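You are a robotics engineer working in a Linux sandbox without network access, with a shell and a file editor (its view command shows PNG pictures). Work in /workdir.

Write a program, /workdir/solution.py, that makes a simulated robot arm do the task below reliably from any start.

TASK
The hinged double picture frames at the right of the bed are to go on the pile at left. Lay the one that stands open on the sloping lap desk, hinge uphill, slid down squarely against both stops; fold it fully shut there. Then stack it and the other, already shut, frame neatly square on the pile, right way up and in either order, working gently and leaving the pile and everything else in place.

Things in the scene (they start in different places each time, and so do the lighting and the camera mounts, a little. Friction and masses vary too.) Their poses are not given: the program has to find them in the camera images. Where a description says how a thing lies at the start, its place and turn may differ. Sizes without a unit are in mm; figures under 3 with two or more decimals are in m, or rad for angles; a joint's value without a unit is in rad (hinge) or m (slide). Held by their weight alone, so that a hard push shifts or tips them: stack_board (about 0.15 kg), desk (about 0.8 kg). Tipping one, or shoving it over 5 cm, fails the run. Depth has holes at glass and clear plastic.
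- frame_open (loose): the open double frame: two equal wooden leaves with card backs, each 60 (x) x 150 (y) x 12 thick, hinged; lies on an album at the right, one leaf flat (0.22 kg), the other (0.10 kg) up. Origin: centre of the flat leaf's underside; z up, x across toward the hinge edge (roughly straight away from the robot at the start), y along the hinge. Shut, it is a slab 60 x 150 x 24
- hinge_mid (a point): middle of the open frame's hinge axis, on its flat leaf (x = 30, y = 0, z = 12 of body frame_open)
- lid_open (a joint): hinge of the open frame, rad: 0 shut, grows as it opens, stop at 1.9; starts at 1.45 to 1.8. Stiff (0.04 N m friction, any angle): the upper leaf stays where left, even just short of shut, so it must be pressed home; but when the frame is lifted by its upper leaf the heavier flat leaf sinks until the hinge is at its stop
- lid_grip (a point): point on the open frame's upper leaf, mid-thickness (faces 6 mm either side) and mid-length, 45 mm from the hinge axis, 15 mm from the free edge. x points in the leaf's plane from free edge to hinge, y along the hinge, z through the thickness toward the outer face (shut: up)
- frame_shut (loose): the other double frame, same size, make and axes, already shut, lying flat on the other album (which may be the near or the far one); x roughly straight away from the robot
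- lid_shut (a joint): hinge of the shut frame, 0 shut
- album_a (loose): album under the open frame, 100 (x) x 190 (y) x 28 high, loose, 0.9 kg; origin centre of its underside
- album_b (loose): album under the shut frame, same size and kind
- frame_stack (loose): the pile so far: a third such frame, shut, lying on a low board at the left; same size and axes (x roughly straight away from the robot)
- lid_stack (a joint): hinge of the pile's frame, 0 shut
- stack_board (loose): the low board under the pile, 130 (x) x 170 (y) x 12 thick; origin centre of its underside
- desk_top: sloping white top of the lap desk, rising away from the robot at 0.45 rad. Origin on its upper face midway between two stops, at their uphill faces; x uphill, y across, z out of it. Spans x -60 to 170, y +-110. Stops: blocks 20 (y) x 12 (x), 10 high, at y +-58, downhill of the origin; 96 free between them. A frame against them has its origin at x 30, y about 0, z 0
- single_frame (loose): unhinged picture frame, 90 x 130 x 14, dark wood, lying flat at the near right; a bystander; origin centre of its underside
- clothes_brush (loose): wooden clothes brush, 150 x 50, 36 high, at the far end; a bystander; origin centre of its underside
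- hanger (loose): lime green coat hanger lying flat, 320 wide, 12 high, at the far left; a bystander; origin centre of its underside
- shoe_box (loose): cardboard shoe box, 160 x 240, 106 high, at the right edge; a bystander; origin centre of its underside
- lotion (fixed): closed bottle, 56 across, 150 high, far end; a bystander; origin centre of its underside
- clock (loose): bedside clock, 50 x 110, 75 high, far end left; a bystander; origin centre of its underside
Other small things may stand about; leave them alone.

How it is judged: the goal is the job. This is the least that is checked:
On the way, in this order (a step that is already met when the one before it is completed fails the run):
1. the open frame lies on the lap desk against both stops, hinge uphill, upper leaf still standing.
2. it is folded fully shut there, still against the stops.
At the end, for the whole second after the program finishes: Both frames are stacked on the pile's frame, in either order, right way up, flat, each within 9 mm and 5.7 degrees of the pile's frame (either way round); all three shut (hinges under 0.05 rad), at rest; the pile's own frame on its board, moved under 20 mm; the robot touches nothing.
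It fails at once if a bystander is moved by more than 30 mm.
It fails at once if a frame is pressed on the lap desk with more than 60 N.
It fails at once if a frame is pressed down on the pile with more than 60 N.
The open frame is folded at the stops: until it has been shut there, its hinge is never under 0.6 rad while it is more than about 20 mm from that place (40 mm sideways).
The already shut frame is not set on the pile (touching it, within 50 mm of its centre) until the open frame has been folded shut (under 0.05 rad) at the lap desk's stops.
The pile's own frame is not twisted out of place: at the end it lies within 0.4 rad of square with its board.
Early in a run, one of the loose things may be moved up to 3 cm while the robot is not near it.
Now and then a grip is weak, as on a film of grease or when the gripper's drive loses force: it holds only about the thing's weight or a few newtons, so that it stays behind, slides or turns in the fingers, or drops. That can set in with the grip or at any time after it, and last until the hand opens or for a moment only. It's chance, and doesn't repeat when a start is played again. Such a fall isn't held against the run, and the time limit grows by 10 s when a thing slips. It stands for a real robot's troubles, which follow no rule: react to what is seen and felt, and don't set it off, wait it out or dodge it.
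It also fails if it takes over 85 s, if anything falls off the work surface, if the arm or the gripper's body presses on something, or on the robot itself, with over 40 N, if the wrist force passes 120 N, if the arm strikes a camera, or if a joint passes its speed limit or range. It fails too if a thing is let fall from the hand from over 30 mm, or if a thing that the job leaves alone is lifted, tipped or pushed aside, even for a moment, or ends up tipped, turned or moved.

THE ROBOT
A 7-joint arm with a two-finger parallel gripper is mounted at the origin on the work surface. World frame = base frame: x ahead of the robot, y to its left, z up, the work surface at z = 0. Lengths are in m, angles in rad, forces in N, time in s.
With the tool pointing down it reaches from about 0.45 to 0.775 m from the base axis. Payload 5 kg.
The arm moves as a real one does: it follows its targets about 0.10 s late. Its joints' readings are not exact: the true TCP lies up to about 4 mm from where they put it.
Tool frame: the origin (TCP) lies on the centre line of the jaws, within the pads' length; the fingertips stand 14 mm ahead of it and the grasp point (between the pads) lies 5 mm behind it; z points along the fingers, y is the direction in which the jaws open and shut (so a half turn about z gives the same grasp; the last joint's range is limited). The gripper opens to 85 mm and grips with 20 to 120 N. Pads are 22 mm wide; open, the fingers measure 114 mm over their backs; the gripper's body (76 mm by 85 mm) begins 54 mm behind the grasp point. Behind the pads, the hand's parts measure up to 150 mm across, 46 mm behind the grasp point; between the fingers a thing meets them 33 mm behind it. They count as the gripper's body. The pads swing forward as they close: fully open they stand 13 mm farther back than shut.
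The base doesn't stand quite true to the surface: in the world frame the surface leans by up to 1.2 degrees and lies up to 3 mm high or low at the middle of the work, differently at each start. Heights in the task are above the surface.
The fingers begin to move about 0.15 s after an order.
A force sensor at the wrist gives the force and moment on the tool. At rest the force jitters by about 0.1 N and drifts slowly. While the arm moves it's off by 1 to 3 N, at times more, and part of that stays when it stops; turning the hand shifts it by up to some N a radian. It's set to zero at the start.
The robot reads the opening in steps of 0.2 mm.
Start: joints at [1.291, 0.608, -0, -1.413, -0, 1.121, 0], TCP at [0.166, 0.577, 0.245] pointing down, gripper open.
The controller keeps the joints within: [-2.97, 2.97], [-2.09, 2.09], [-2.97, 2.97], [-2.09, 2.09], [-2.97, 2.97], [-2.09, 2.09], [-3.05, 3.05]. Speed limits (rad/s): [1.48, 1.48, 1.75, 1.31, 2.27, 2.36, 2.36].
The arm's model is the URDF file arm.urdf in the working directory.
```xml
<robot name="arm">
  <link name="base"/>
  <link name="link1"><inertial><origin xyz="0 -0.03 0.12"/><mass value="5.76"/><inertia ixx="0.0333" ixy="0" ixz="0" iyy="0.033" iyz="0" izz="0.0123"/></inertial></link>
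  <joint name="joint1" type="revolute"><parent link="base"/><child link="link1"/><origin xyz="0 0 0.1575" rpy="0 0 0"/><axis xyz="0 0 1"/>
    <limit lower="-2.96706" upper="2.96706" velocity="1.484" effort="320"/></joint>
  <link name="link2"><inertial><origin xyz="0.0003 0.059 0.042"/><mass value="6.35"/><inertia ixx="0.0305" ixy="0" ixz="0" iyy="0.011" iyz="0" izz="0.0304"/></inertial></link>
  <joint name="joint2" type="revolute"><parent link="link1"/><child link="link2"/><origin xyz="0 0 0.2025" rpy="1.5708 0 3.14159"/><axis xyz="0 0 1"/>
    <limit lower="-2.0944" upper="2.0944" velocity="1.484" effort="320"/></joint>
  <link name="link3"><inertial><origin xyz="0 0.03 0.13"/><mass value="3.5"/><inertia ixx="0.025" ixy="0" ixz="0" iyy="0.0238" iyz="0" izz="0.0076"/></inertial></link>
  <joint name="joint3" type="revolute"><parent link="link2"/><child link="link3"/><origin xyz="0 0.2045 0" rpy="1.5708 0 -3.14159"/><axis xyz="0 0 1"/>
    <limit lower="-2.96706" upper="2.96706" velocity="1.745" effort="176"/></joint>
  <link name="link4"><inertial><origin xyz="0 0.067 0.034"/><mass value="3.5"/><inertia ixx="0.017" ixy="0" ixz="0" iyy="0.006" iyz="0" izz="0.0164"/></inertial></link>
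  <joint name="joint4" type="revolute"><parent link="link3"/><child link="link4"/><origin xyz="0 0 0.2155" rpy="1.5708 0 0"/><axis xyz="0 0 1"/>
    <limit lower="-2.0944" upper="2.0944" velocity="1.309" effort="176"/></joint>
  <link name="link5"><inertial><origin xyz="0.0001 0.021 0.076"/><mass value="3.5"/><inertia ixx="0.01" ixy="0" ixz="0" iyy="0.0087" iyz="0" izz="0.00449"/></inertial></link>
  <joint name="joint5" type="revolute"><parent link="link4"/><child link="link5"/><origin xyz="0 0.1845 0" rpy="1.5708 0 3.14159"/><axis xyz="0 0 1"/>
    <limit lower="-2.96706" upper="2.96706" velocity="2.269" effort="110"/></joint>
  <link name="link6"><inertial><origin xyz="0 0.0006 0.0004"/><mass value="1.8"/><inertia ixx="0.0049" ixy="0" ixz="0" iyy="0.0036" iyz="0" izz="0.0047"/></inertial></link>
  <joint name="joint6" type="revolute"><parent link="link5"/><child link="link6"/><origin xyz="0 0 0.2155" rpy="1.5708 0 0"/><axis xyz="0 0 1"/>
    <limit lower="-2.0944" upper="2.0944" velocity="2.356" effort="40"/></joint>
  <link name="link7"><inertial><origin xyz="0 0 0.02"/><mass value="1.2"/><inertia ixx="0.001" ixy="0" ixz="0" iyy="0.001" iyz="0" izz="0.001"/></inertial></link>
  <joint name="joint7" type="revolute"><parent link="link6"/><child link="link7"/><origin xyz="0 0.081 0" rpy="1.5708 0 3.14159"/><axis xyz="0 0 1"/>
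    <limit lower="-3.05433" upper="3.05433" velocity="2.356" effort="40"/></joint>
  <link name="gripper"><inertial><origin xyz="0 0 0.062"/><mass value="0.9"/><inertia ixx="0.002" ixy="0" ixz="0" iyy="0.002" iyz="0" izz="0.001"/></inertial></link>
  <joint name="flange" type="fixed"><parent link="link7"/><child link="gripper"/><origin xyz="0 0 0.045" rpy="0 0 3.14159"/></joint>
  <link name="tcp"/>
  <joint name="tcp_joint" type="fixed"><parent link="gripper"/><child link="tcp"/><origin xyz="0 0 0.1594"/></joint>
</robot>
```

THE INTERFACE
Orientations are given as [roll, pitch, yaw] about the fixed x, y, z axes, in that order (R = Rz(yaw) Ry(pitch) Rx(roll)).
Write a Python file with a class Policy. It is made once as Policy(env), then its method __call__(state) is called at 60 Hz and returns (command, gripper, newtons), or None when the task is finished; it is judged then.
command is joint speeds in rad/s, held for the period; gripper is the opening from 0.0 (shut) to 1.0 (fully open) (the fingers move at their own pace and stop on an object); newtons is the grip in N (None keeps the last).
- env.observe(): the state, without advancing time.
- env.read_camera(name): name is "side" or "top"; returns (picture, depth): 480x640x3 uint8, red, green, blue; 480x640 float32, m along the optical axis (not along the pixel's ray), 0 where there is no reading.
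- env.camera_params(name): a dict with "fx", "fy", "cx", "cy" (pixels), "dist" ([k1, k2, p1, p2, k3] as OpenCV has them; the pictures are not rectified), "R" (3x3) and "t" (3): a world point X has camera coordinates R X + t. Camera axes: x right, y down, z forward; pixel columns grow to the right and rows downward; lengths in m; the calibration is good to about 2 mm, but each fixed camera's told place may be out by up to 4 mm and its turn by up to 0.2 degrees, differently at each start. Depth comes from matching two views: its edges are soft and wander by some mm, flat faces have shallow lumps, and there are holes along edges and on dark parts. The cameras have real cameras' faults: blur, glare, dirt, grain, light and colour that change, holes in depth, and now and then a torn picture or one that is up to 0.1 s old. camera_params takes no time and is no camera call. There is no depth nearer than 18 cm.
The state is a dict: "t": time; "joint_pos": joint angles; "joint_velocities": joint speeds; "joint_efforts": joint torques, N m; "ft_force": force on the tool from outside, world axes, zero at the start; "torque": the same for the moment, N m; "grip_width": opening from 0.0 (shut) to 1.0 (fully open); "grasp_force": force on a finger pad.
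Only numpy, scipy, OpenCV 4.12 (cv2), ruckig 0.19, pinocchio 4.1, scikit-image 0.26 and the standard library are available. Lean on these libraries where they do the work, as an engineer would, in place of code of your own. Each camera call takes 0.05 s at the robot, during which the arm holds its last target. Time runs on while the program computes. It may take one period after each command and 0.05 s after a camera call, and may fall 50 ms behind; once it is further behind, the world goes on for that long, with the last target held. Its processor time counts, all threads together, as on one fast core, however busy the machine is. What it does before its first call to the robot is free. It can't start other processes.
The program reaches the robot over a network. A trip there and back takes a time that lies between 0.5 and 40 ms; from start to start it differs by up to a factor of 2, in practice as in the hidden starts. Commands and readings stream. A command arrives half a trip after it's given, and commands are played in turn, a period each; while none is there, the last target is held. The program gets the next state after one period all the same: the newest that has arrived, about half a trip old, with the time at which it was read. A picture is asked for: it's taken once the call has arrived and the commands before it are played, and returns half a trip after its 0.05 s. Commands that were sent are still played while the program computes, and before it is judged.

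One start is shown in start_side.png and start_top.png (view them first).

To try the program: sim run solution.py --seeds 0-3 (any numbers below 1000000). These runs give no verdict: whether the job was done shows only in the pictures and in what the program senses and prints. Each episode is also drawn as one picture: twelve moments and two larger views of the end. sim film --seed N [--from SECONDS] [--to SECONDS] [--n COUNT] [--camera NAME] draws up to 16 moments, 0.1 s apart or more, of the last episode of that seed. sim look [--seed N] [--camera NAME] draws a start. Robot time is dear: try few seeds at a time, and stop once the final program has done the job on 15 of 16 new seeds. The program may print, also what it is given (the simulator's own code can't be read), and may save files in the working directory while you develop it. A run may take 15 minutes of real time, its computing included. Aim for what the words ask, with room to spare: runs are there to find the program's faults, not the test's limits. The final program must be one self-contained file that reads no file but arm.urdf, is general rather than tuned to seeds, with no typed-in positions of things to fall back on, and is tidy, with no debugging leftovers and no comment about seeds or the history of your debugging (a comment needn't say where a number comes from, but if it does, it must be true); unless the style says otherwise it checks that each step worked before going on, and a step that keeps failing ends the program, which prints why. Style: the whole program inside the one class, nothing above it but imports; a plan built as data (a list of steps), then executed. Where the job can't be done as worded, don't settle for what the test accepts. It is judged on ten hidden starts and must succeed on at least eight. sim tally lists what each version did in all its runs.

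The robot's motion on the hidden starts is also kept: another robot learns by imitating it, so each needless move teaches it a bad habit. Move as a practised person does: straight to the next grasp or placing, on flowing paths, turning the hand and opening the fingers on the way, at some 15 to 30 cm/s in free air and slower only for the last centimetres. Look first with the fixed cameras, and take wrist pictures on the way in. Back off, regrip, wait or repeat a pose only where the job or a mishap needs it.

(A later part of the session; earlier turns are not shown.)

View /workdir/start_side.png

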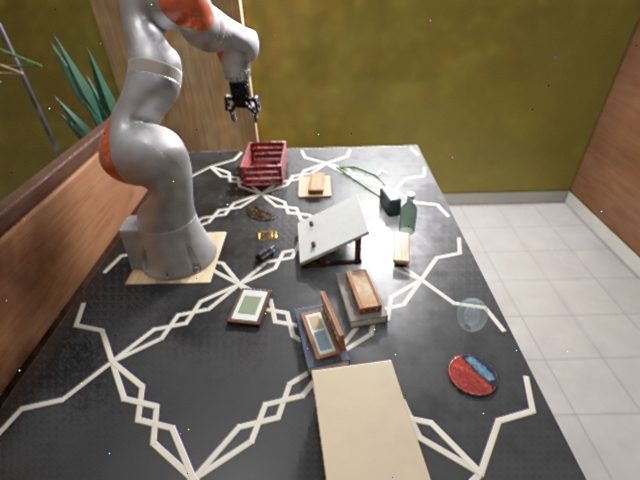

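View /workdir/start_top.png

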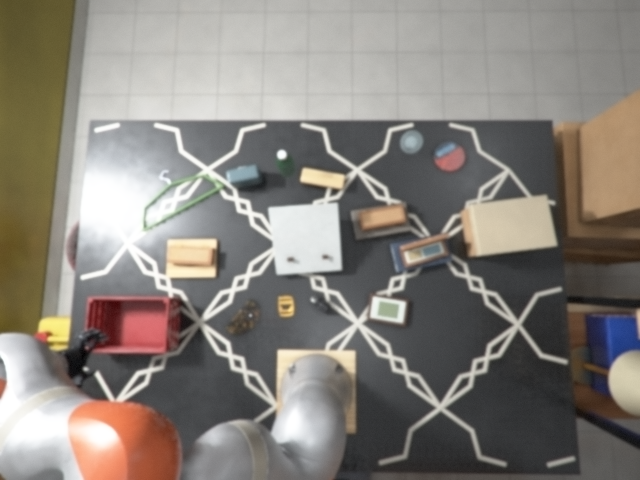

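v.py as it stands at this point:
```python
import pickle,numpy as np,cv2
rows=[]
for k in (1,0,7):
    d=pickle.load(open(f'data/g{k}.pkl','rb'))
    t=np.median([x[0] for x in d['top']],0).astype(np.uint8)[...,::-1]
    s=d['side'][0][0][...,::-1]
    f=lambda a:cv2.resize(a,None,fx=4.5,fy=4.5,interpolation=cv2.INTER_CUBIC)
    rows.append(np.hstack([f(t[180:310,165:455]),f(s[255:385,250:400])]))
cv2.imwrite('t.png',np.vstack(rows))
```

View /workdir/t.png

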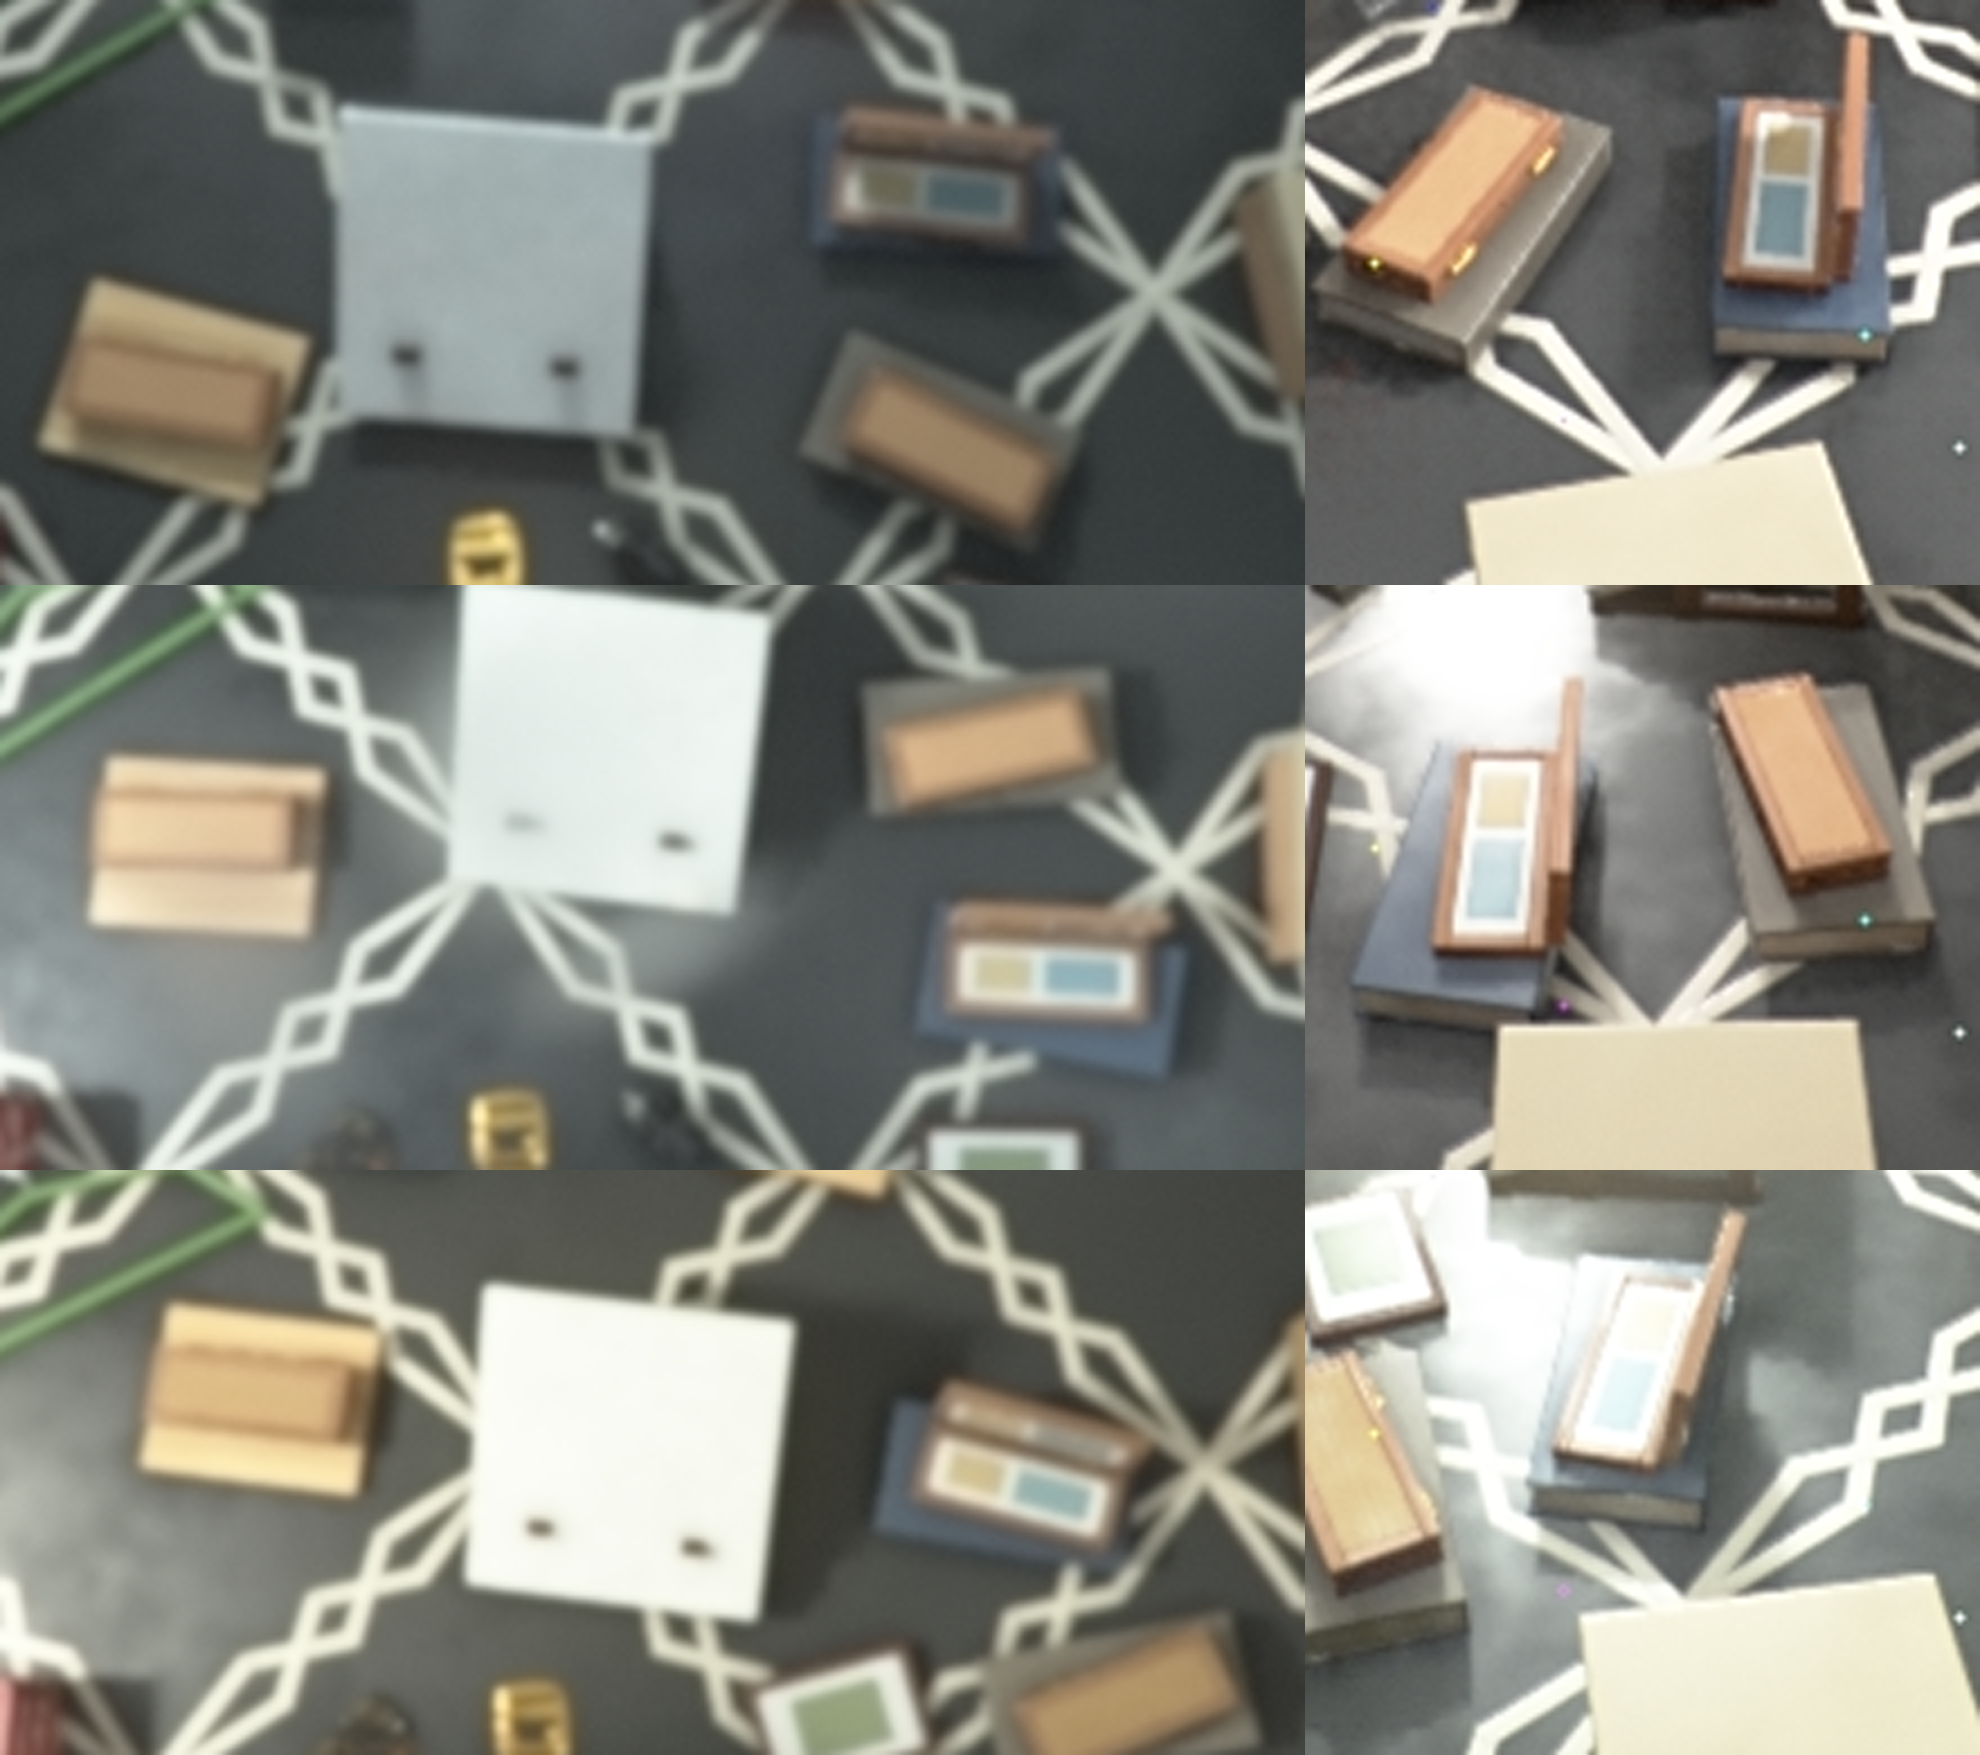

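```bash
cd /workdir; cat > vis.py <<'E'
from types import SimpleNamespace as Bag

import cv2
import numpy as np
from scipy.spatial.transform import Rotation


class Policy:
    # Poses are [x, y, z, roll, pitch, yaw, hinge] in the surface frame: the base frame
    # turned so that the work surface is z = 0.
    X, Y, Z, ROLL, PITCH, YAW, HINGE = range(7)
    WIDTH, LENGTH, LEAF = 0.060, 0.150, 0.012
    HINGE_AT = np.array([0.030, 0.0, 0.012])
    HINGE_STOP = 1.9
    SLOPE = 0.45
    ALBUM, BOARD = 0.028, 0.012
    BORDER = 0.008
    MIDDLE = np.array([0.55, 0.0, 0.0])

    # ---- shapes ----

    @staticmethod
    def turn(pose):
        return Rotation.from_euler('xyz', np.asarray(pose)[..., 3:6]).as_matrix()

    def placed(self, poses, points, on_lid):
        """Where model points (m x 3) lie for each of the poses (n x 7): n x m x 3."""
        local = np.repeat(points[None], len(poses), 0)
        if on_lid.any():
            x, _, z = (points[on_lid] - self.HINGE_AT).T
            cos, sin = np.cos(poses[:, 6:]), np.sin(poses[:, 6:])
            local[:, on_lid, 0] = self.HINGE_AT[0] + cos * x + sin * z
            local[:, on_lid, 2] = self.HINGE_AT[2] - sin * x + cos * z
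        return local @ self.turn(poses).transpose(0, 2, 1) + poses[:, None, :3]

    @staticmethod
    def patch(x0, x1, y0, y1, z):
        return [[x0, y0, z], [x1, y0, z], [x1, y1, z], [x0, y1, z]]

    def block(self, x0, x1, y0, y1, z0, z1):
        """The six faces of a box, anticlockwise as seen from outside."""
        top, low = self.patch(x0, x1, y0, y1, z1), self.patch(x0, x1, y0, y1, z0)
        return [top, low[::-1]] + [[low[i - 1], low[i], top[i], top[i - 1]] for i in range(4)]

    def shape(self, layers, probes):
        """Layers (faces, on the lid) are painted in turn; probes (points, on the lid, solid) test depth."""
        return Bag(corners=np.concatenate([f for f, _ in layers]).reshape(-1, 3),
                   corner_on_lid=np.concatenate([[lid] * 4 * len(f) for f, lid in layers]),
                   layer=np.concatenate([[i] * len(f) for i, (f, _) in enumerate(layers)]),
                   probes=np.concatenate([p for p, _, _ in probes]),
                   probe_on_lid=np.concatenate([[lid] * len(p) for p, lid, _ in probes]),
                   solid=np.concatenate([[solid] * len(p) for p, _, solid in probes]))

    def make_shapes(self):
        def grid(xs, ys, z):
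            return np.array([[x, y, z] for x in xs for y in ys])

        def rim(x0, x1, y, z, out):
            return np.vstack([grid([x0 - out, x1 + out], np.linspace(-0.9 * y, 0.9 * y, 7), z),
                              grid(np.linspace(x0 + 0.008, x1 - 0.008, 5), [-y - out, y + out], z)])

        w, l, t, b = self.WIDTH / 2, self.LENGTH / 2, self.LEAF, self.BORDER
        along = np.linspace(-0.9 * l, 0.9 * l, 7)
        support = grid([-w - 0.014, w + 0.014], along[1:-1], 0.0)
        shut = self.shape(
            [(self.block(-w, w, -l, l, 0, 2 * t), False), ([self.patch(b - w, w - b, b - l, l - b, 2 * t)], False)],
            [(rim(-w, w, l, 2 * t, -0.006), False, True), (grid([0], along, 2 * t), False, True),
             (rim(-w, w, l, 2 * t, 0.006), False, False), (support, False, True)])
        mat = self.patch(b - w, w - b, b - l, l - b, t)
        m = b + 0.007
        opened = self.shape(
            [(self.block(-w, w, -l, l, 0, t), False), ([mat], False),
             ([self.patch(m - w, w - m, m - l, 0.007, t), self.patch(m - w, w - m, 0.013, l - m, t)], False),
             (self.block(-w, w, -l, l, t, 2 * t), True),
             ([mat[::-1], self.patch(b - w, w - b, b - l, l - b, 2 * t)], True)],
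            [(grid([0.006 - w, -0.008, 0.008], along, t), False, True),
             (grid([-w - 0.006], along, t), False, False),
             (grid([-0.02, -0.005, 0.01], [-l - 0.006, l + 0.006], t), False, False),
             (grid([0.003 - w], np.linspace(-0.92 * l, 0.92 * l, 15), 1.5 * t), True, True),
             (grid([0.003 - w], along, -0.001), True, False), (grid([0.003 - w], along, 3 * t), True, False),
             (grid([0.003 - w, 0.015 - w], [-l - 0.009, l + 0.009], 1.5 * t), True, False)])
        stops = self.block(-0.012, 0, -0.068, -0.048, 0, 0.010) + self.block(-0.012, 0, 0.048, 0.068, 0, 0.010)
        desk = self.shape(
            [(self.block(-0.060, 0.170, -0.110, 0.110, -0.010, 0), False), (stops, False)],
            [(rim(-0.060, 0.170, 0.110, 0, -0.009), False, True), (rim(-0.060, 0.170, 0.110, 0, 0.009), False, False),
             (grid([-0.03, 0.085, 0.13], [-0.07, -0.025, 0.025, 0.07], 0), False, True)])
        return {'shut': shut, 'open': opened, 'desk': desk}

    # ---- cameras ----

    def make_camera(self, name, blur, doubt):
        told = self.env.camera_params(name)
        matrix = np.array([[told['fx'], 0, told['cx']], [0, told['fy'], told['cy']], [0, 0, 1]])
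        pixels = np.dstack(np.meshgrid(np.arange(640.0), np.arange(480.0)))
        flat = cv2.undistortPoints(pixels.reshape(-1, 1, 2), matrix, np.asarray(told['dist'], float))
        R = np.asarray(told['R'], float)
        return Bag(name=name, blur=blur, doubt=np.array(doubt), R=R, centre=-R.T @ np.asarray(told['t']), scale=1.0,
                   focal=matrix[[0, 1], [0, 1]], principal=matrix[:2, 2], lens=np.asarray(told['dist'], float),
                   rays=np.dstack([flat.reshape(480, 640, 2), np.ones((480, 640))]))

    @staticmethod
    def project(camera, points):
        """Pixel column, pixel row and depth of points of any array shape."""
        x, y, z = np.moveaxis(((points - camera.centre) @ camera.R.T).astype(np.float32), -1, 0)
        x, y = x / z, y / z
        if camera.lens.any():
            k1, k2, p1, p2, k3 = camera.lens.tolist()
            r = x * x + y * y
            gain = 1 + r * (k1 + r * (k2 + r * k3)) + 2 * (p1 * y + p2 * x)
            x, y = x * gain + p2 * r, y * gain + p1 * r
        (fx, fy), (cx, cy) = camera.focal.tolist(), camera.principal.tolist()
        return fx * x + cx, fy * y + cy, z

    def picture(self, name):
        camera = self.cameras[name]
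        colour, depth = self.env.read_camera(name)
        return Bag(camera=camera, colour=colour, depth=cv2.medianBlur(depth, 3))

    def cloud(self, view, step):
        """The points seen over the work area."""
        camera, depth = view.camera, view.depth[::step, ::step]
        points = (camera.rays[::step, ::step][depth > 0] * depth[depth > 0, None] * camera.scale) @ camera.R
        points += camera.centre
        return points[(np.abs(points - self.MIDDLE) < [0.36, 0.62, 0.2]).all(1)]

    def level(self, views):
        """Find the lean of the surface and express the cameras in the surface frame."""
        normals = []
        for view in views:
            points = self.cloud(view, 4)
            terms = np.c_[points[:, :2] - self.MIDDLE[:2], np.ones(len(points))]
            plane = np.zeros(3)
            for band in (0.03, 0.015, 0.008, 0.005, 0.004):
                near = np.abs(points[:, 2] - terms @ plane) < band
                plane = np.linalg.lstsq(terms[near], points[near, 2], rcond=None)[0]
            normal = np.array([-plane[0], -plane[1], 1.0]) / np.hypot(1, np.hypot(*plane[:2]))
            height = normal @ (view.camera.centre - self.MIDDLE)
            view.camera.scale = float(height / (height - plane[2]))
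            normals.append(normal)
        self.lean = Rotation.align_vectors([0, 0, 1], np.mean(normals, 0))[0].as_matrix()
        for view, normal in zip(views, normals):
            camera = view.camera
            camera.R = camera.R @ Rotation.align_vectors([0, 0, 1], normal)[0].as_matrix().T
            camera.centre = self.MIDDLE + self.lean @ (camera.centre - self.MIDDLE)

    # ---- finding things ----

    def agreement(self, shape, poses, views):
        """How well the depth pictures bear out each pose, from -1 to 1; hidden probes count as nothing."""
        points = self.placed(poses, shape.probes, shape.probe_on_lid)
        total = 0.0
        for view in views:
            u, v, z = self.project(view.camera, points)
            seen = cv2.remap(view.depth, u, v, cv2.INTER_NEAREST)
            beyond = (seen * view.camera.scale - z) / 0.007
            match = np.exp(-0.5 * beyond ** 2)
            free = np.where(beyond > 0, 1 - match, 0)
            total = total + (np.where(shape.solid, match - free, free - match) * (seen > 0)).mean(1)
        return total / len(views)

    def search(self, shape, guesses, spread, views, rounds=4, count=150):
        """The pose that depth bears out best, sought by cross-entropy search from the best of the guesses."""
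        poses, spread = np.atleast_2d(guesses), np.array(spread, float)
        scores = self.agreement(shape, poses, views)
        for _ in range(rounds):
            best = poses[np.argsort(-scores)[:12]]
            poses = best[np.arange(count) % len(best)]
            poses[len(best):] += self.random.normal(size=(count - len(best), 7)) * spread
            scores = self.agreement(shape, poses, views)
            spread *= 0.6
        return poses[np.argmax(scores)], scores.max()

    def paint(self, view, shape, poses, pixels):
        """For each pose, the share of every pixel that each visible face covers, and what is left uncovered."""
        u, v, _ = self.project(view.camera, self.placed(poses, shape.corners, shape.corner_on_lid))
        quads = np.stack([u, v], -1).reshape(len(poses), -1, 4, 2)
        sides = np.roll(quads, -1, 2) - quads
        facing = (quads[0, :, :, 1] * sides[0, :, :, 0] - quads[0, :, :, 0] * sides[0, :, :, 1]).sum(1) > 4
        quads, sides, layer = quads[:, facing], sides[:, facing], shape.layer[facing]
        inward = sides[..., ::-1] * np.float32([1, -1]) / np.linalg.norm(sides, axis=-1, keepdims=True)
        lines = np.concatenate([inward, -(inward * quads).sum(-1, keepdims=True)], -1) * (0.85 / view.camera.blur)
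        step = 0.5 + 0.5 * np.tanh(lines.reshape(-1, 3) @ pixels).reshape(len(poses), -1, 4, pixels.shape[1])
        cover = np.maximum(step[:, :, 0] + step[:, :, 2] - 1, 0) * np.maximum(step[:, :, 1] + step[:, :, 3] - 1, 0)
        rest = np.ones((len(poses), pixels.shape[1]), np.float32)
        for i in np.unique(layer)[::-1]:
            clear = np.maximum(1 - cover[:, layer == i].sum(1), 0)
            cover[:, layer == i] *= rest[:, None]
            rest *= clear
        return cover, rest

    def cut_out(self, view, shape, pose):
        """The pixels on and just around a thing's outline that nothing nearer hides."""
        camera = view.camera
        corners = self.placed(pose[None], shape.corners, shape.corner_on_lid)[0]
        u, v, _ = self.project(camera, corners)
        outline = np.round(np.c_[u, v]).astype(np.int32)
        (u0, v0), (u1, v1) = np.maximum(outline.min(0) - 8, 0), np.minimum(outline.max(0) + 9, [640, 480])
        if u1 - u0 < 10 or v1 - v0 < 10:
            return None
        window = np.s_[v0:v1, u0:u1]
        mask = np.zeros((v1 - v0, u1 - u0), np.uint8)
        for quad in (outline - [u0, v0]).reshape(-1, 4, 2):
            cv2.polylines(mask, [quad.astype(np.int32)], True, 1, 6)
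        depth = view.depth[window]
        points = (camera.rays[window] * depth[..., None] * camera.scale) @ camera.R + camera.centre
        R = self.turn(pose)
        own, local = (corners - pose[:3]) @ R, (points - pose[:3]) @ R
        towards = np.sign((camera.centre - pose[:3]) @ R)
        hidden = ((local * towards > (own * towards).max(0) + 0.012).any(-1) & (local[..., 2] > 0.012) & (depth > 0))
        hidden |= cv2.erode((depth == 0).astype(np.uint8), np.ones((3, 3), np.uint8)) > 0
        rows, columns = np.nonzero((mask > 0) & (cv2.dilate(hidden.astype(np.uint8), np.ones((5, 5), np.uint8)) == 0))
        if len(rows) < 150:
            return None
        pixels = np.float32([columns + u0, rows + v0, np.ones(len(rows))])
        bearing = np.arctan2((pixels[1] - v.mean()) / (v1 - v0), (pixels[0] - u.mean()) / (u1 - u0))
        spokes = np.linspace(0, 2 * np.pi, 20, endpoint=False)[:, None]
        sectors = np.maximum(1 - np.abs((bearing - spokes + np.pi) % (2 * np.pi) - np.pi) / spokes[1], 0)
        return Bag(view=view, pixels=pixels, sectors=sectors.astype(np.float32), weight=np.ones(len(rows), np.float32),
                   colour=view.colour[window][rows, columns].astype(np.float32))

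    def colour_terms(self, cut, shape, pose, free, steps):
        """Normal equations of a pose change; the colours of the faces and the surroundings are solved out."""
        poses = np.repeat(pose[None], len(free) + 1, 0)
        poses[np.arange(len(free)) + 1, free] += steps
        cover, rest = self.paint(cut.view, shape, poses, cut.pixels)
        basis = np.vstack([cover[0], rest[0] * cut.sectors])
        weighted = basis * cut.weight
        solve = np.linalg.solve(weighted @ basis.T + 0.05 * np.eye(len(basis)), weighted).astype(np.float32)
        mean = cut.colour.mean(0)
        colours = solve @ (cut.colour - mean)
        faces = cover.shape[1]
        drawn = cover.transpose(0, 2, 1) @ colours[:faces] + rest[..., None] * (cut.sectors.T @ colours[faces:])
        error = cut.colour - mean - drawn[0]
        square = (error ** 2).mean(1)
        noise = float(np.median(square)) + 4.0
        cut.weight = 1 / (1 + square / (4 * noise))
        slopes = (drawn[1:] - drawn[0]) / steps[:, None, None].astype(np.float32)
        slopes -= basis.T @ (solve @ slopes)
        weighted = (slopes * cut.weight[:, None]).reshape(len(free), -1) / (noise * 40)
        cut.drawn = drawn[0] + mean; cut.noise = noise
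        return weighted @ slopes.reshape(len(free), -1).T, weighted @ error.ravel()

    def refine(self, shape, pose, doubt, views, rounds=6):
        """Fit a painted model to the colour pictures, from a pose that is known to within doubt (0: fixed).

        Each camera may be shifted a little in x and y; returns the pose and those shifts."""
        free = np.flatnonzero(doubt)
        n, steps = len(free), np.where(free < 3, 0.0004, 0.006)
        prior = np.diag(np.concatenate([np.array(doubt)[free]] + [view.camera.doubt for view in views]) ** -2.0)
        change = np.zeros(len(prior))
        for i in range(rounds):
            matrix, pull = prior.copy(), -prior @ change
            if i % 3 == 0:
                cuts = [None] * len(views)
            for k, view in enumerate(views):
                share = np.eye(n, len(prior))
                share[[0, 1], [n + 2 * k, n + 2 * k + 1]] = 1
                seen = np.array(pose)
                seen[free] += share @ change
                if i % 3 == 0:
                    cuts[k] = self.cut_out(view, shape, seen)
                if cuts[k]:
                    A, b = self.colour_terms(cuts[k], shape, seen, free, steps)
                    matrix += share.T @ A @ share
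                    pull += share.T @ b
            change += 1.3 * np.linalg.solve(matrix, pull)
        pose = np.array(pose)
        pose[free] += change[:n]
        self.cuts = cuts; self.sd = np.sqrt(np.diag(np.linalg.inv(matrix)))
        return pose, change[n:].reshape(-1, 2)

    def guesses(self, points, height, pose, yaws):
        """Copies of a pose at each of the yaws and at every spot where the cloud has the given height."""
        cells = np.round(points[np.abs(points[:, 2] - height) < 0.005, :2] / 0.014).astype(int)
        keys, first, counts = np.unique(cells @ [1000, 1], return_index=True, return_counts=True)
        spots = cells[first[counts >= 2]] * 0.014
        poses = np.tile(np.array(pose, float), (len(spots), len(yaws), 1))
        poses[..., :2] += spots[:, None]
        poses[..., self.YAW] = yaws
        return poses.reshape(-1, 7)
E
cat > tv.py <<'E'
import os;os.environ['OPENBLAS_NUM_THREADS']='1'
import pickle,numpy as np,cv2,time,sys
from vis import Policy
cv2.setNumThreads(1)
np.set_printoptions(precision=1,suppress=True,linewidth=200)
class Env:
    def __init__(s,k): s.d=pickle.load(open(f'data/g{k}.pkl','rb'));s.f=0
    def camera_params(s,n): return s.d[n+'_p']
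    def read_camera(s,n): return s.d[n][s.f]
def setup(k,f=0):
    p=Policy();p.env=Env(k);p.env.f=f;p.random=np.random.default_rng(0);p.shapes=p.make_shapes()
    p.cameras={'top':p.make_camera('top',1.2,[.0025,.0025]),'side':p.make_camera('side',.7,[.003,.005])}
    V=[p.picture('top'),p.picture('side')];p.level(V);return p,V
def coarse(p,V):
    pts=p.cloud(V[0],2);yaws=np.arange(-.75,.8,.15);S=p.shapes;o={}
    o['desk']=('desk',)+p.search(S['desk'],p.guesses(pts,.09,[-.06,0,.06,0,-.45,0,0],yaws[2:-2]),[.008,.008,.004,0,0,.05,0],V[:1],rounds=6)
    y=o['desk'][1][1];L=pts[pts[:,1]>y+.12];R=pts[pts[:,1]<y-.12]
    o['pile']=('shut',)+p.search(S['shut'],p.guesses(L,.036,[0,0,.012,0,0,0,0],yaws),[.005,.005,0,0,0,.06,0],V[:1])
    o['shut']=('shut',)+p.search(S['shut'],p.guesses(R,.052,[0,0,.028,0,0,0,0],yaws),[.005,.005,0,0,0,.06,0],V[:1])
    o['open']=('open',)+p.search(S['open'],p.guesses(R,.040,[0,0,.028,0,0,0,1.62],yaws),[.005,.005,0,0,0,.06,.08],V)
    return o
def tile(p,cut,shape,pose):
    if cut is None: return np.zeros((220,440,3),np.uint8)
    u,v=cut.pixels[:2].astype(int);im=cut.view.colour;dr=np.zeros_like(im);dr[v,u]=np.clip(cut.drawn,0,255)
    cu,cv,_=p.project(cut.view.camera,p.placed(pose[None],shape.corners,shape.corner_on_lid)[0])
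    h=int(max(np.ptp(cu),np.ptp(cv))/2+8);a,b=int((cu.max()+cu.min())/2),int((cv.max()+cv.min())/2)
    f=lambda x:cv2.resize(x[b-h:b+h,a-h:a+h,::-1],(220,220),interpolation=cv2.INTER_CUBIC)
    return np.hstack([f(im),f(dr)])
if __name__=='__main__':
  rows=[]
  for k in range(8):
    p,V=setup(k);t=time.time();o=coarse(p,V);print(k,'coarse',round(time.time()-t,3));row=[]
    for n,(sh,ps,sc) in o.items():
        d=[.006,.006,.002*(sh=='desk'),0,0,.06,.15*(sh=='open')]
        t=time.time();r,s=p.refine(p.shapes[sh],ps,d,V);t=time.time()-t;sd=p.sd
        row+=[tile(p,c,p.shapes[sh],r) for c in p.cuts]
        a=p.refine(p.shapes[sh],r,d,V[:1])[0];b=p.refine(p.shapes[sh],r,d,V[1:])[0]
        I=[0,1,2,5,6]
        print(' ',n,round(sc,2),r[I]*1e3,'d',(r-ps)[I]*1e3,'top-side',(s[0]-s[1])*1e3,(a-b)[5:]*1e3,'sd',sd[:-4]*1e3,round(t,3))
    rows.append(np.vstack([np.hstack(row[:4]),np.hstack(row[4:])]))
  cv2.imwrite('t.png',np.vstack(rows[:4]));cv2.imwrite('s.png',np.vstack(rows[4:]))
E
python3 tv.py
```

View /workdir/t.png

```text
0 coarse 0.055
  desk 0.96 [ 512.1   38.1   66.  -112.5    0. ] d [-4.1 -4.8 10.9 -1.3  0. ] top-side [-0.5 16.1] [2.7 0. ] sd [1.8 2.1 0.9 1.2] 0.067
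  pile 0.84 [507.2 355.7  12.   -9.2   0. ] d [-1.1  3.   0.   9.1  0. ] top-side [1.2 6.4] [-12.3   0. ] sd [1.9 2.1 7.5] 0.026
  shut 0.78 [ 576.2 -255.1   28.   231.6    0. ] d [-1.7 -1.2  0.  25.3  0. ] top-side [0.6 3.3] [0.5 0. ] sd [1.8 2.1 2.6] 0.03
  open 0.67 [ 402.9 -299.9   28.   -31.4 1643.5] d [ -1.    1.7   0.   10.2 -40.4] top-side [-1.3  4.4] [-4.8 25.3] sd [1.8 2.1 2.1 3.9] 0.05
1 coarse 0.05
  desk 0.96 [431.2 103.8  57.1 -56.7   0. ] d [-0.1 -2.4  3.9 17.4  0. ] top-side [-2.2  7.6] [1.8 0. ] sd [1.8 2.1 0.8 1.3] 0.07
  pile 0.82 [ 401.5  341.8   12.  -164.1    0. ] d [  1.2   1.4   0.  -23.    0. ] top-side [-1.4  6.6] [-3.  0.] sd [1.8 2.1 4.4] 0.026
  shut 0.85 [ 365.7 -236.6   28.  -447.5    0. ] d [ 1.5 -0.3  0.  20.2  0. ] top-side [-1.3  5.9] [-0.6  0. ] sd [1.8 2.1 3.4] 0.03
  open 0.66 [ 557.8 -225.6   28.   -93.  1612.8] d [-2.2  1.9  0.  -1.6 64.5] top-side [-2.7  7.1] [ 10.9 -16.5] sd [1.8 2.1 2.8 4.6] 0.055
2 coarse 0.049
  desk 0.94 [533.5  99.2  61.1   1.4   0. ] d [-0.8 -0.9  6.9  3.6  0. ] top-side [-1.1  7.3] [-2.6  0. ] sd [1.8 2.1 1.  1.1] 0.057
  pile 0.91 [429.1 309.3  12.  277.9   0. ] d [-1.6  3.3  0.  21.4  0. ] top-side [-0.   3.1] [12.8  0. ] sd [1.8 2.1 4.3] 0.022
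  shut 0.76 [ 560.  -187.7   28.   272.5    0. ] d [-0.3 -0.3  0.  -3.   0. ] top-side [-0.  -1.1] [6.5 0. ] sd [1.8 2.1 3.2] 0.026
  open 0.78 [ 342.  -307.1   28.  -568.  1673.2] d [  0.9   0.2   0.   22.9 -45.7] top-side [-1.6  0.1] [-3.4 64.9] sd [1.8 2.1 2.2 4.1] 0.055
3 coarse 0.052
  desk 0.96 [423.8  92.4  58.8 144.7   0. ] d [ 0.7 -0.2  4.6  2.6  0. ] top-side [-2.7  7.3] [3.9 0. ] sd [1.8 2.1 1.  1.5] 0.064
  pile 0.85 [392.1 331.7  12.   69.    0. ] d [ 0.1  0.4  0.  15.   0. ] top-side [-0.6  5.8] [-13.   0.] sd [1.9 2.2 8.1] 0.019
  shut 0.85 [ 332.8 -394.6   28.  -107.1    0. ] d [  1.5   1.7   0.  -40.4   0. ] top-side [-1.9 -0. ] [8.6 0. ] sd [1.8 2.1 2.8] 0.029
  open 0.8 [ 505.6 -348.4   28.   103.9 1691.6] d [-0.1  1.6  0.  -3.5 37.1] top-side [-0.8  2.3] [ 11.8 -10.6] sd [1.8 2.1 2.2 5.2] 0.063
4 coarse 0.049
  desk 0.95 [557.1 -33.7  58.4 134.5   0. ] d [-0.2 -1.2  5.2 15.4  0. ] top-side [-2.3  5.2] [0.6 0. ] sd [1.8 2.1 0.9 1.3] 0.054
  pile 0.78 [590.3 225.7  12.   50.1   0. ] d [ 0.7  2.3  0.  -1.3  0. ] top-side [-1.2  6.4] [5.1 0. ] sd [1.8 2.1 4.8] 0.023
  shut 0.79 [ 616.8 -296.5   28.   223.8    0. ] d [ 3.7  2.   0.  16.6  0. ] top-side [-1.1  2.8] [-2.6  0. ] sd [1.8 2.1 3. ] 0.029
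  open 0.72 [ 435.  -359.9   28.  -410.4 1769. ] d [  3.9   3.5   0.  -47.6 -64. ] top-side [-3.2  5.2] [-3.4 39.3] sd [1.8 2.1 2.1 4.6] 0.057
5 coarse 0.05
  desk 0.98 [420.3 122.8  62.3 -67.4   0. ] d [-3.7 -2.9  6.2  5.7  0. ] top-side [ 3.  10.9] [8.1 0. ] sd [1.8 2.1 0.9 1.5] 0.055
  pile 0.82 [488.9 420.3  12.  242.2   0. ] d [-1.9  3.5  0.   1.3  0. ] top-side [ 8.  -1.6] [-0.8  0. ] sd [1.8 2.1 3.7] 0.022
  shut 0.78 [ 336.8 -284.    28.  -108.5    0. ] d [-0.1  1.6  0.  51.9  0. ] top-side [4.8 3.2] [-9.8  0. ] sd [1.8 2.1 2.9] 0.03
  open 0.75 [ 568.1 -293.7   28.  -314.3 1639.2] d [  2.8   2.9   0.  -36.7 -30.3] top-side [2.  3.5] [-10.3   8.6] sd [1.8 2.1 2.3 4. ] 0.054
6 coarse 0.049
  desk 0.97 [ 461.6  -65.4   60.5 -103.5    0. ] d [-2.9 -1.6  6.7 24.1  0. ] top-side [0.1 3. ] [-0.6  0. ] sd [1.8 2.1 0.9 1.3] 0.061
  pile 0.92 [401.6 370.2  12.  488.2   0. ] d [-0.1  2.1  0.   8.1  0. ] top-side [-0.4 -3.5] [46.  0.] sd [1.9 2.2 8.4] 0.023
  shut 0.79 [ 584.1 -314.5   28.  -264.1    0. ] d [-0.  -1.5  0.   2.7  0. ] top-side [-0.5 -5.6] [-15.8   0. ] sd [1.9 2.2 3.6] 0.029
  open 0.75 [ 339.5 -326.5   28.   -76.9 1528.4] d [  0.2  -0.4   0.   11.1 -42.1] top-side [ 1.2 -2.9] [-2.7 37.2] sd [1.8 2.1 1.8 3.1] 0.052
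7 coarse 0.049
  desk 0.97 [422.1  36.9  67.  -99.    0. ] d [-1.4 -4.7 13.   1.6  0. ] top-side [ 1.1 14.6] [1. 0.] sd [1.8 2.1 0.8 0.7] 0.06
  pile 0.85 [523.3 334.   12.  -92.9   0. ] d [  0.6   2.7   0.  -16.5   0. ] top-side [-0.  -1.6] [11.9  0. ] sd [1.9 2.1 6.4] 0.021
  shut 0.86 [ 306.3 -337.    28.   419.3    0. ] d [ -1.3  -0.7   0.  -31.    0. ] top-side [ 0.7 -3.2] [8.5 0. ] sd [1.8 2.1 2.6] 0.032
  open 0.76 [ 465.4 -258.5   28.  -246.2 1737.5] d [  1.5   0.1   0.  -37.5   1.1] top-side [-0.1 -2.5] [ -0.  151.9] sd [1.8 2.1 2.3 4.3] 0.062
```

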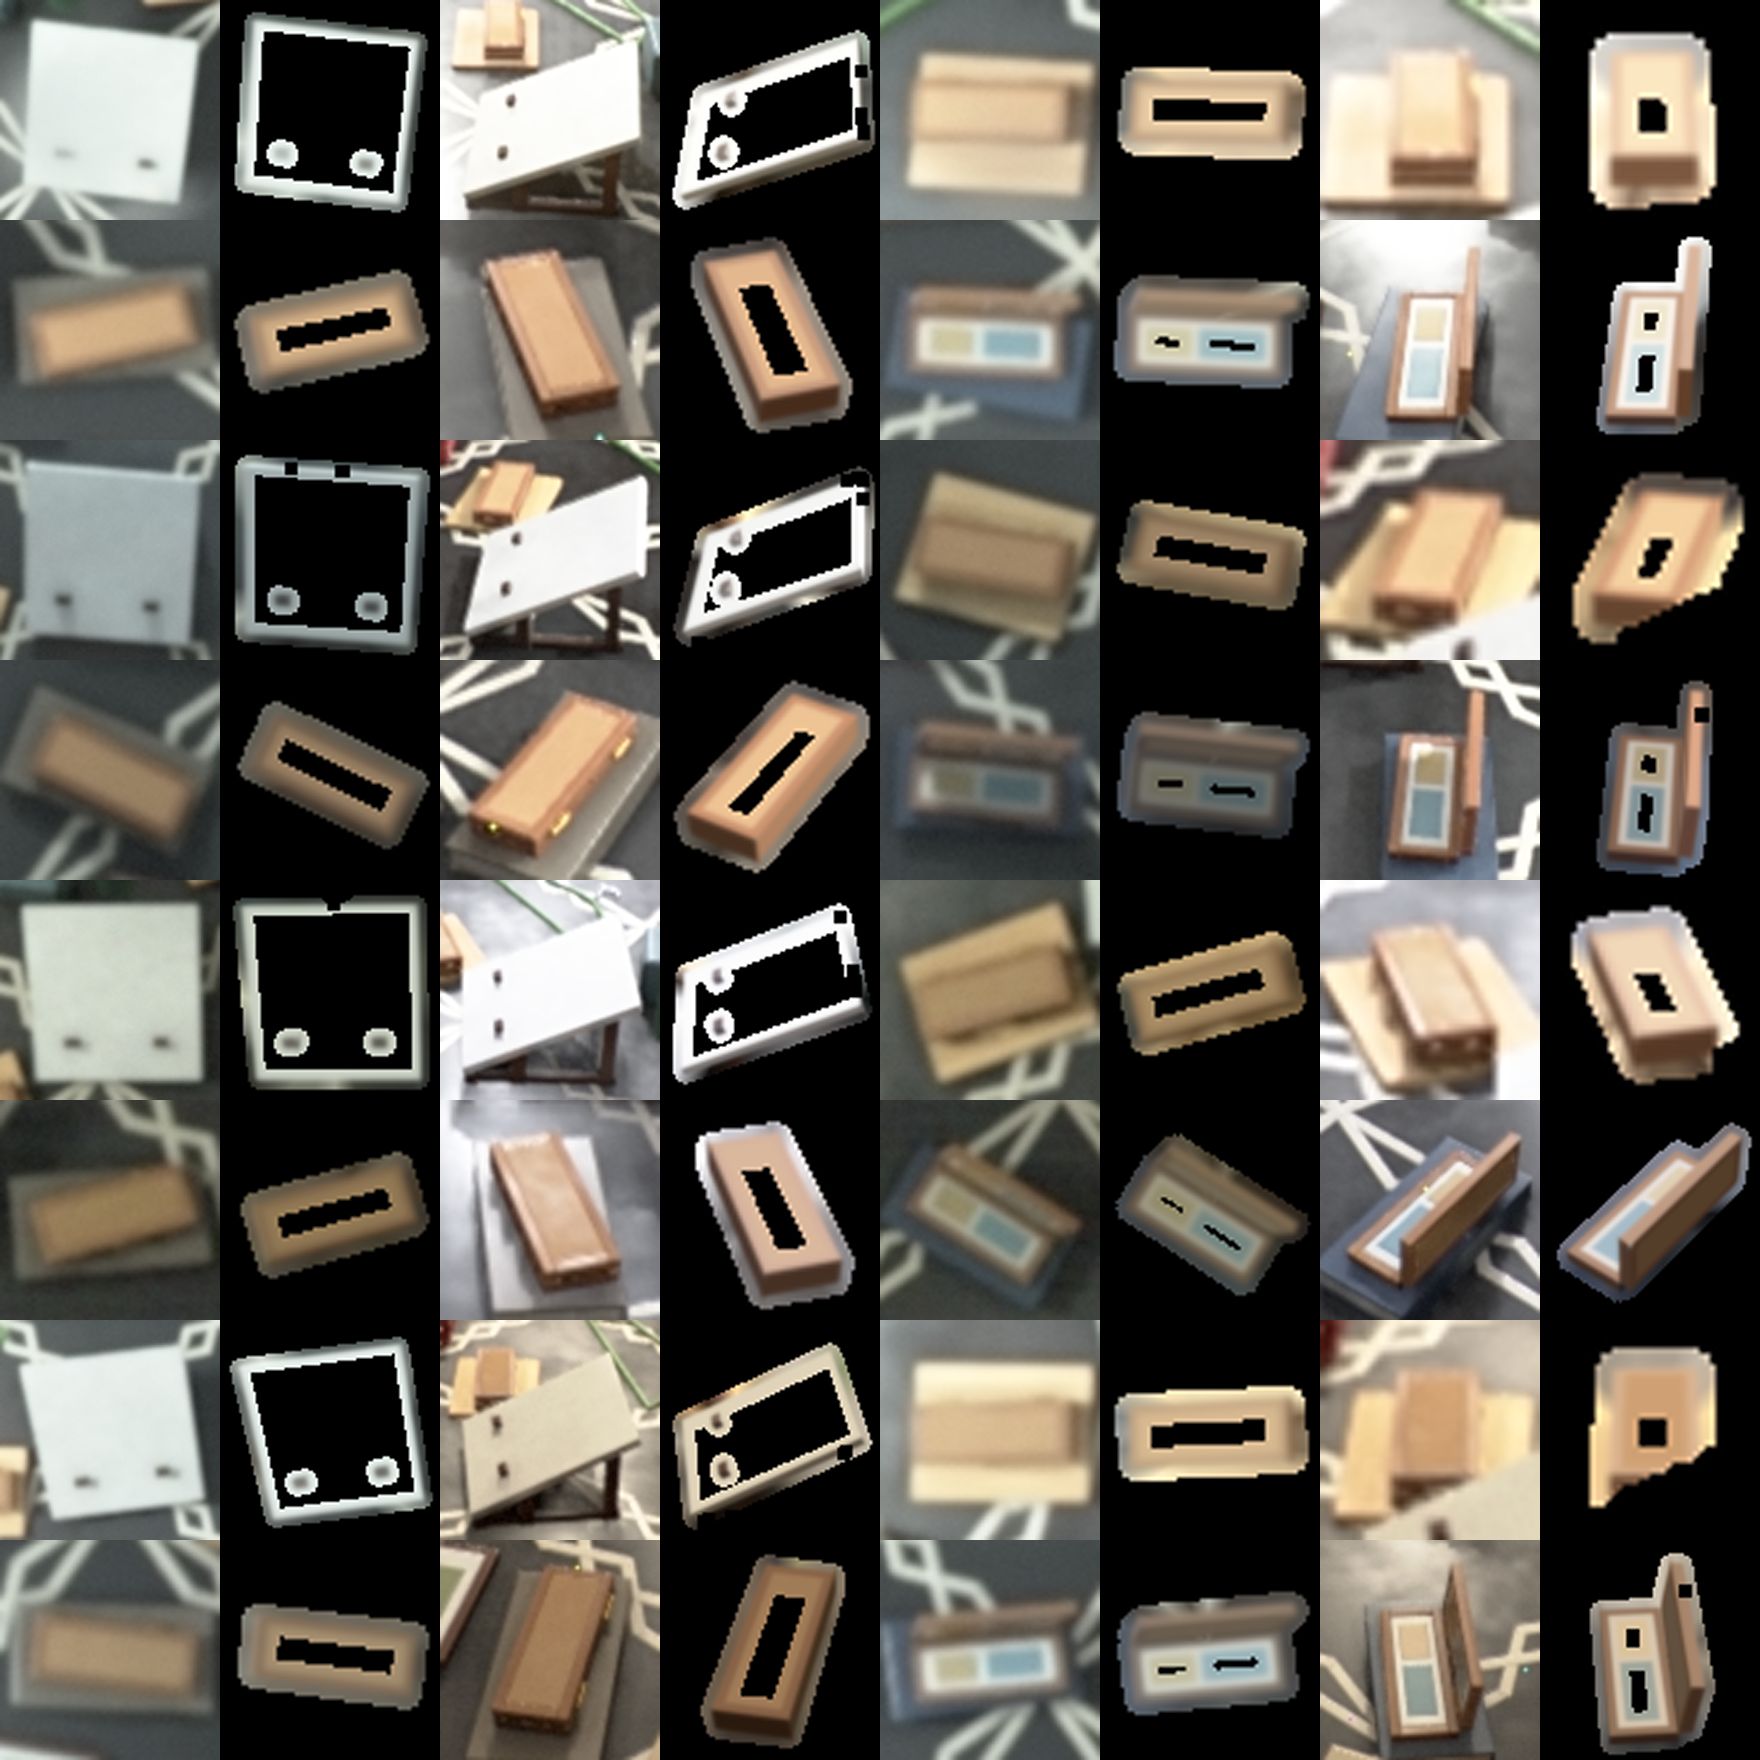

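```bash
cd /workdir; cat > k.py <<'E'
import numpy as np, pinocchio as pin
np.set_printoptions(precision=3,suppress=True)
m=pin.buildModelFromUrdf('arm.urdf');d=m.createData();f=m.getFrameId('tcp')
q=np.array([1.291,0.608,0,-1.413,0,1.121,0]);pin.framesForwardKinematics(m,d,q);print(d.oMf[f])
for a in(2.09,2.075,2.06):print(a,np.sqrt(.42**2+.4**2+2*.42*.4*np.cos(a)))
for x,y,yaw in[(.516,.043,-.11),(.431,.104,-.057),(.533,.099,0),(.424,.092,.145),(.557,-.034,.134),(.42,.123,-.067),(.462,-.065,-.1),(.422,.037,-.1),(.42,0,0),(.40,0,0)]:
    D=pin.SE3(pin.rpy.rpyToMatrix(0,-.45,yaw),np.array([x,y,.054]));o=[]
    for s in(1,-1):
        for p in np.arange(0,1.3,.02):
            w=D.act(np.array([.03,s*.294*np.sin(p),.004+.011*np.sin(p)+.294*np.cos(p)]))
            if np.linalg.norm(w-[0,0,.36])>.419:break
        o.append(round(s*p,2))
    print(x,y,yaw,o)
E
python3 k.py
```

```text
  R =
    0.276158     0.961112 -0.000115033
    0.961112    -0.276158 -0.000393536
    -0.00041 -1.88136e-06           -1
  p =  0.16568  0.57661 0.245271

2.09 0.41192296043166177
2.075 0.417222864102471
2.06 0.4224995074405717
0.516 0.043 -0.11 [np.float64(0.02), np.float64(-0.46)]
0.431 0.104 -0.057 [np.float64(0.44), np.float64(-1.02)]
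0.533 0.099 0 [np.float64(0.0), np.float64(-0.0)]
0.424 0.092 0.145 [np.float64(0.68), np.float64(-0.8)]
0.557 -0.034 0.134 [np.float64(0.0), np.float64(-0.0)]
0.42 0.123 -0.067 [np.float64(0.42), np.float64(-1.1)]
0.462 -0.065 -0.1 [np.float64(0.62), np.float64(-0.54)]
0.422 0.037 -0.1 [np.float64(0.62), np.float64(-0.96)]
0.42 0 0 [np.float64(0.8), np.float64(-0.8)]
0.4 0 0 [np.float64(0.86), np.float64(-0.86)]
```

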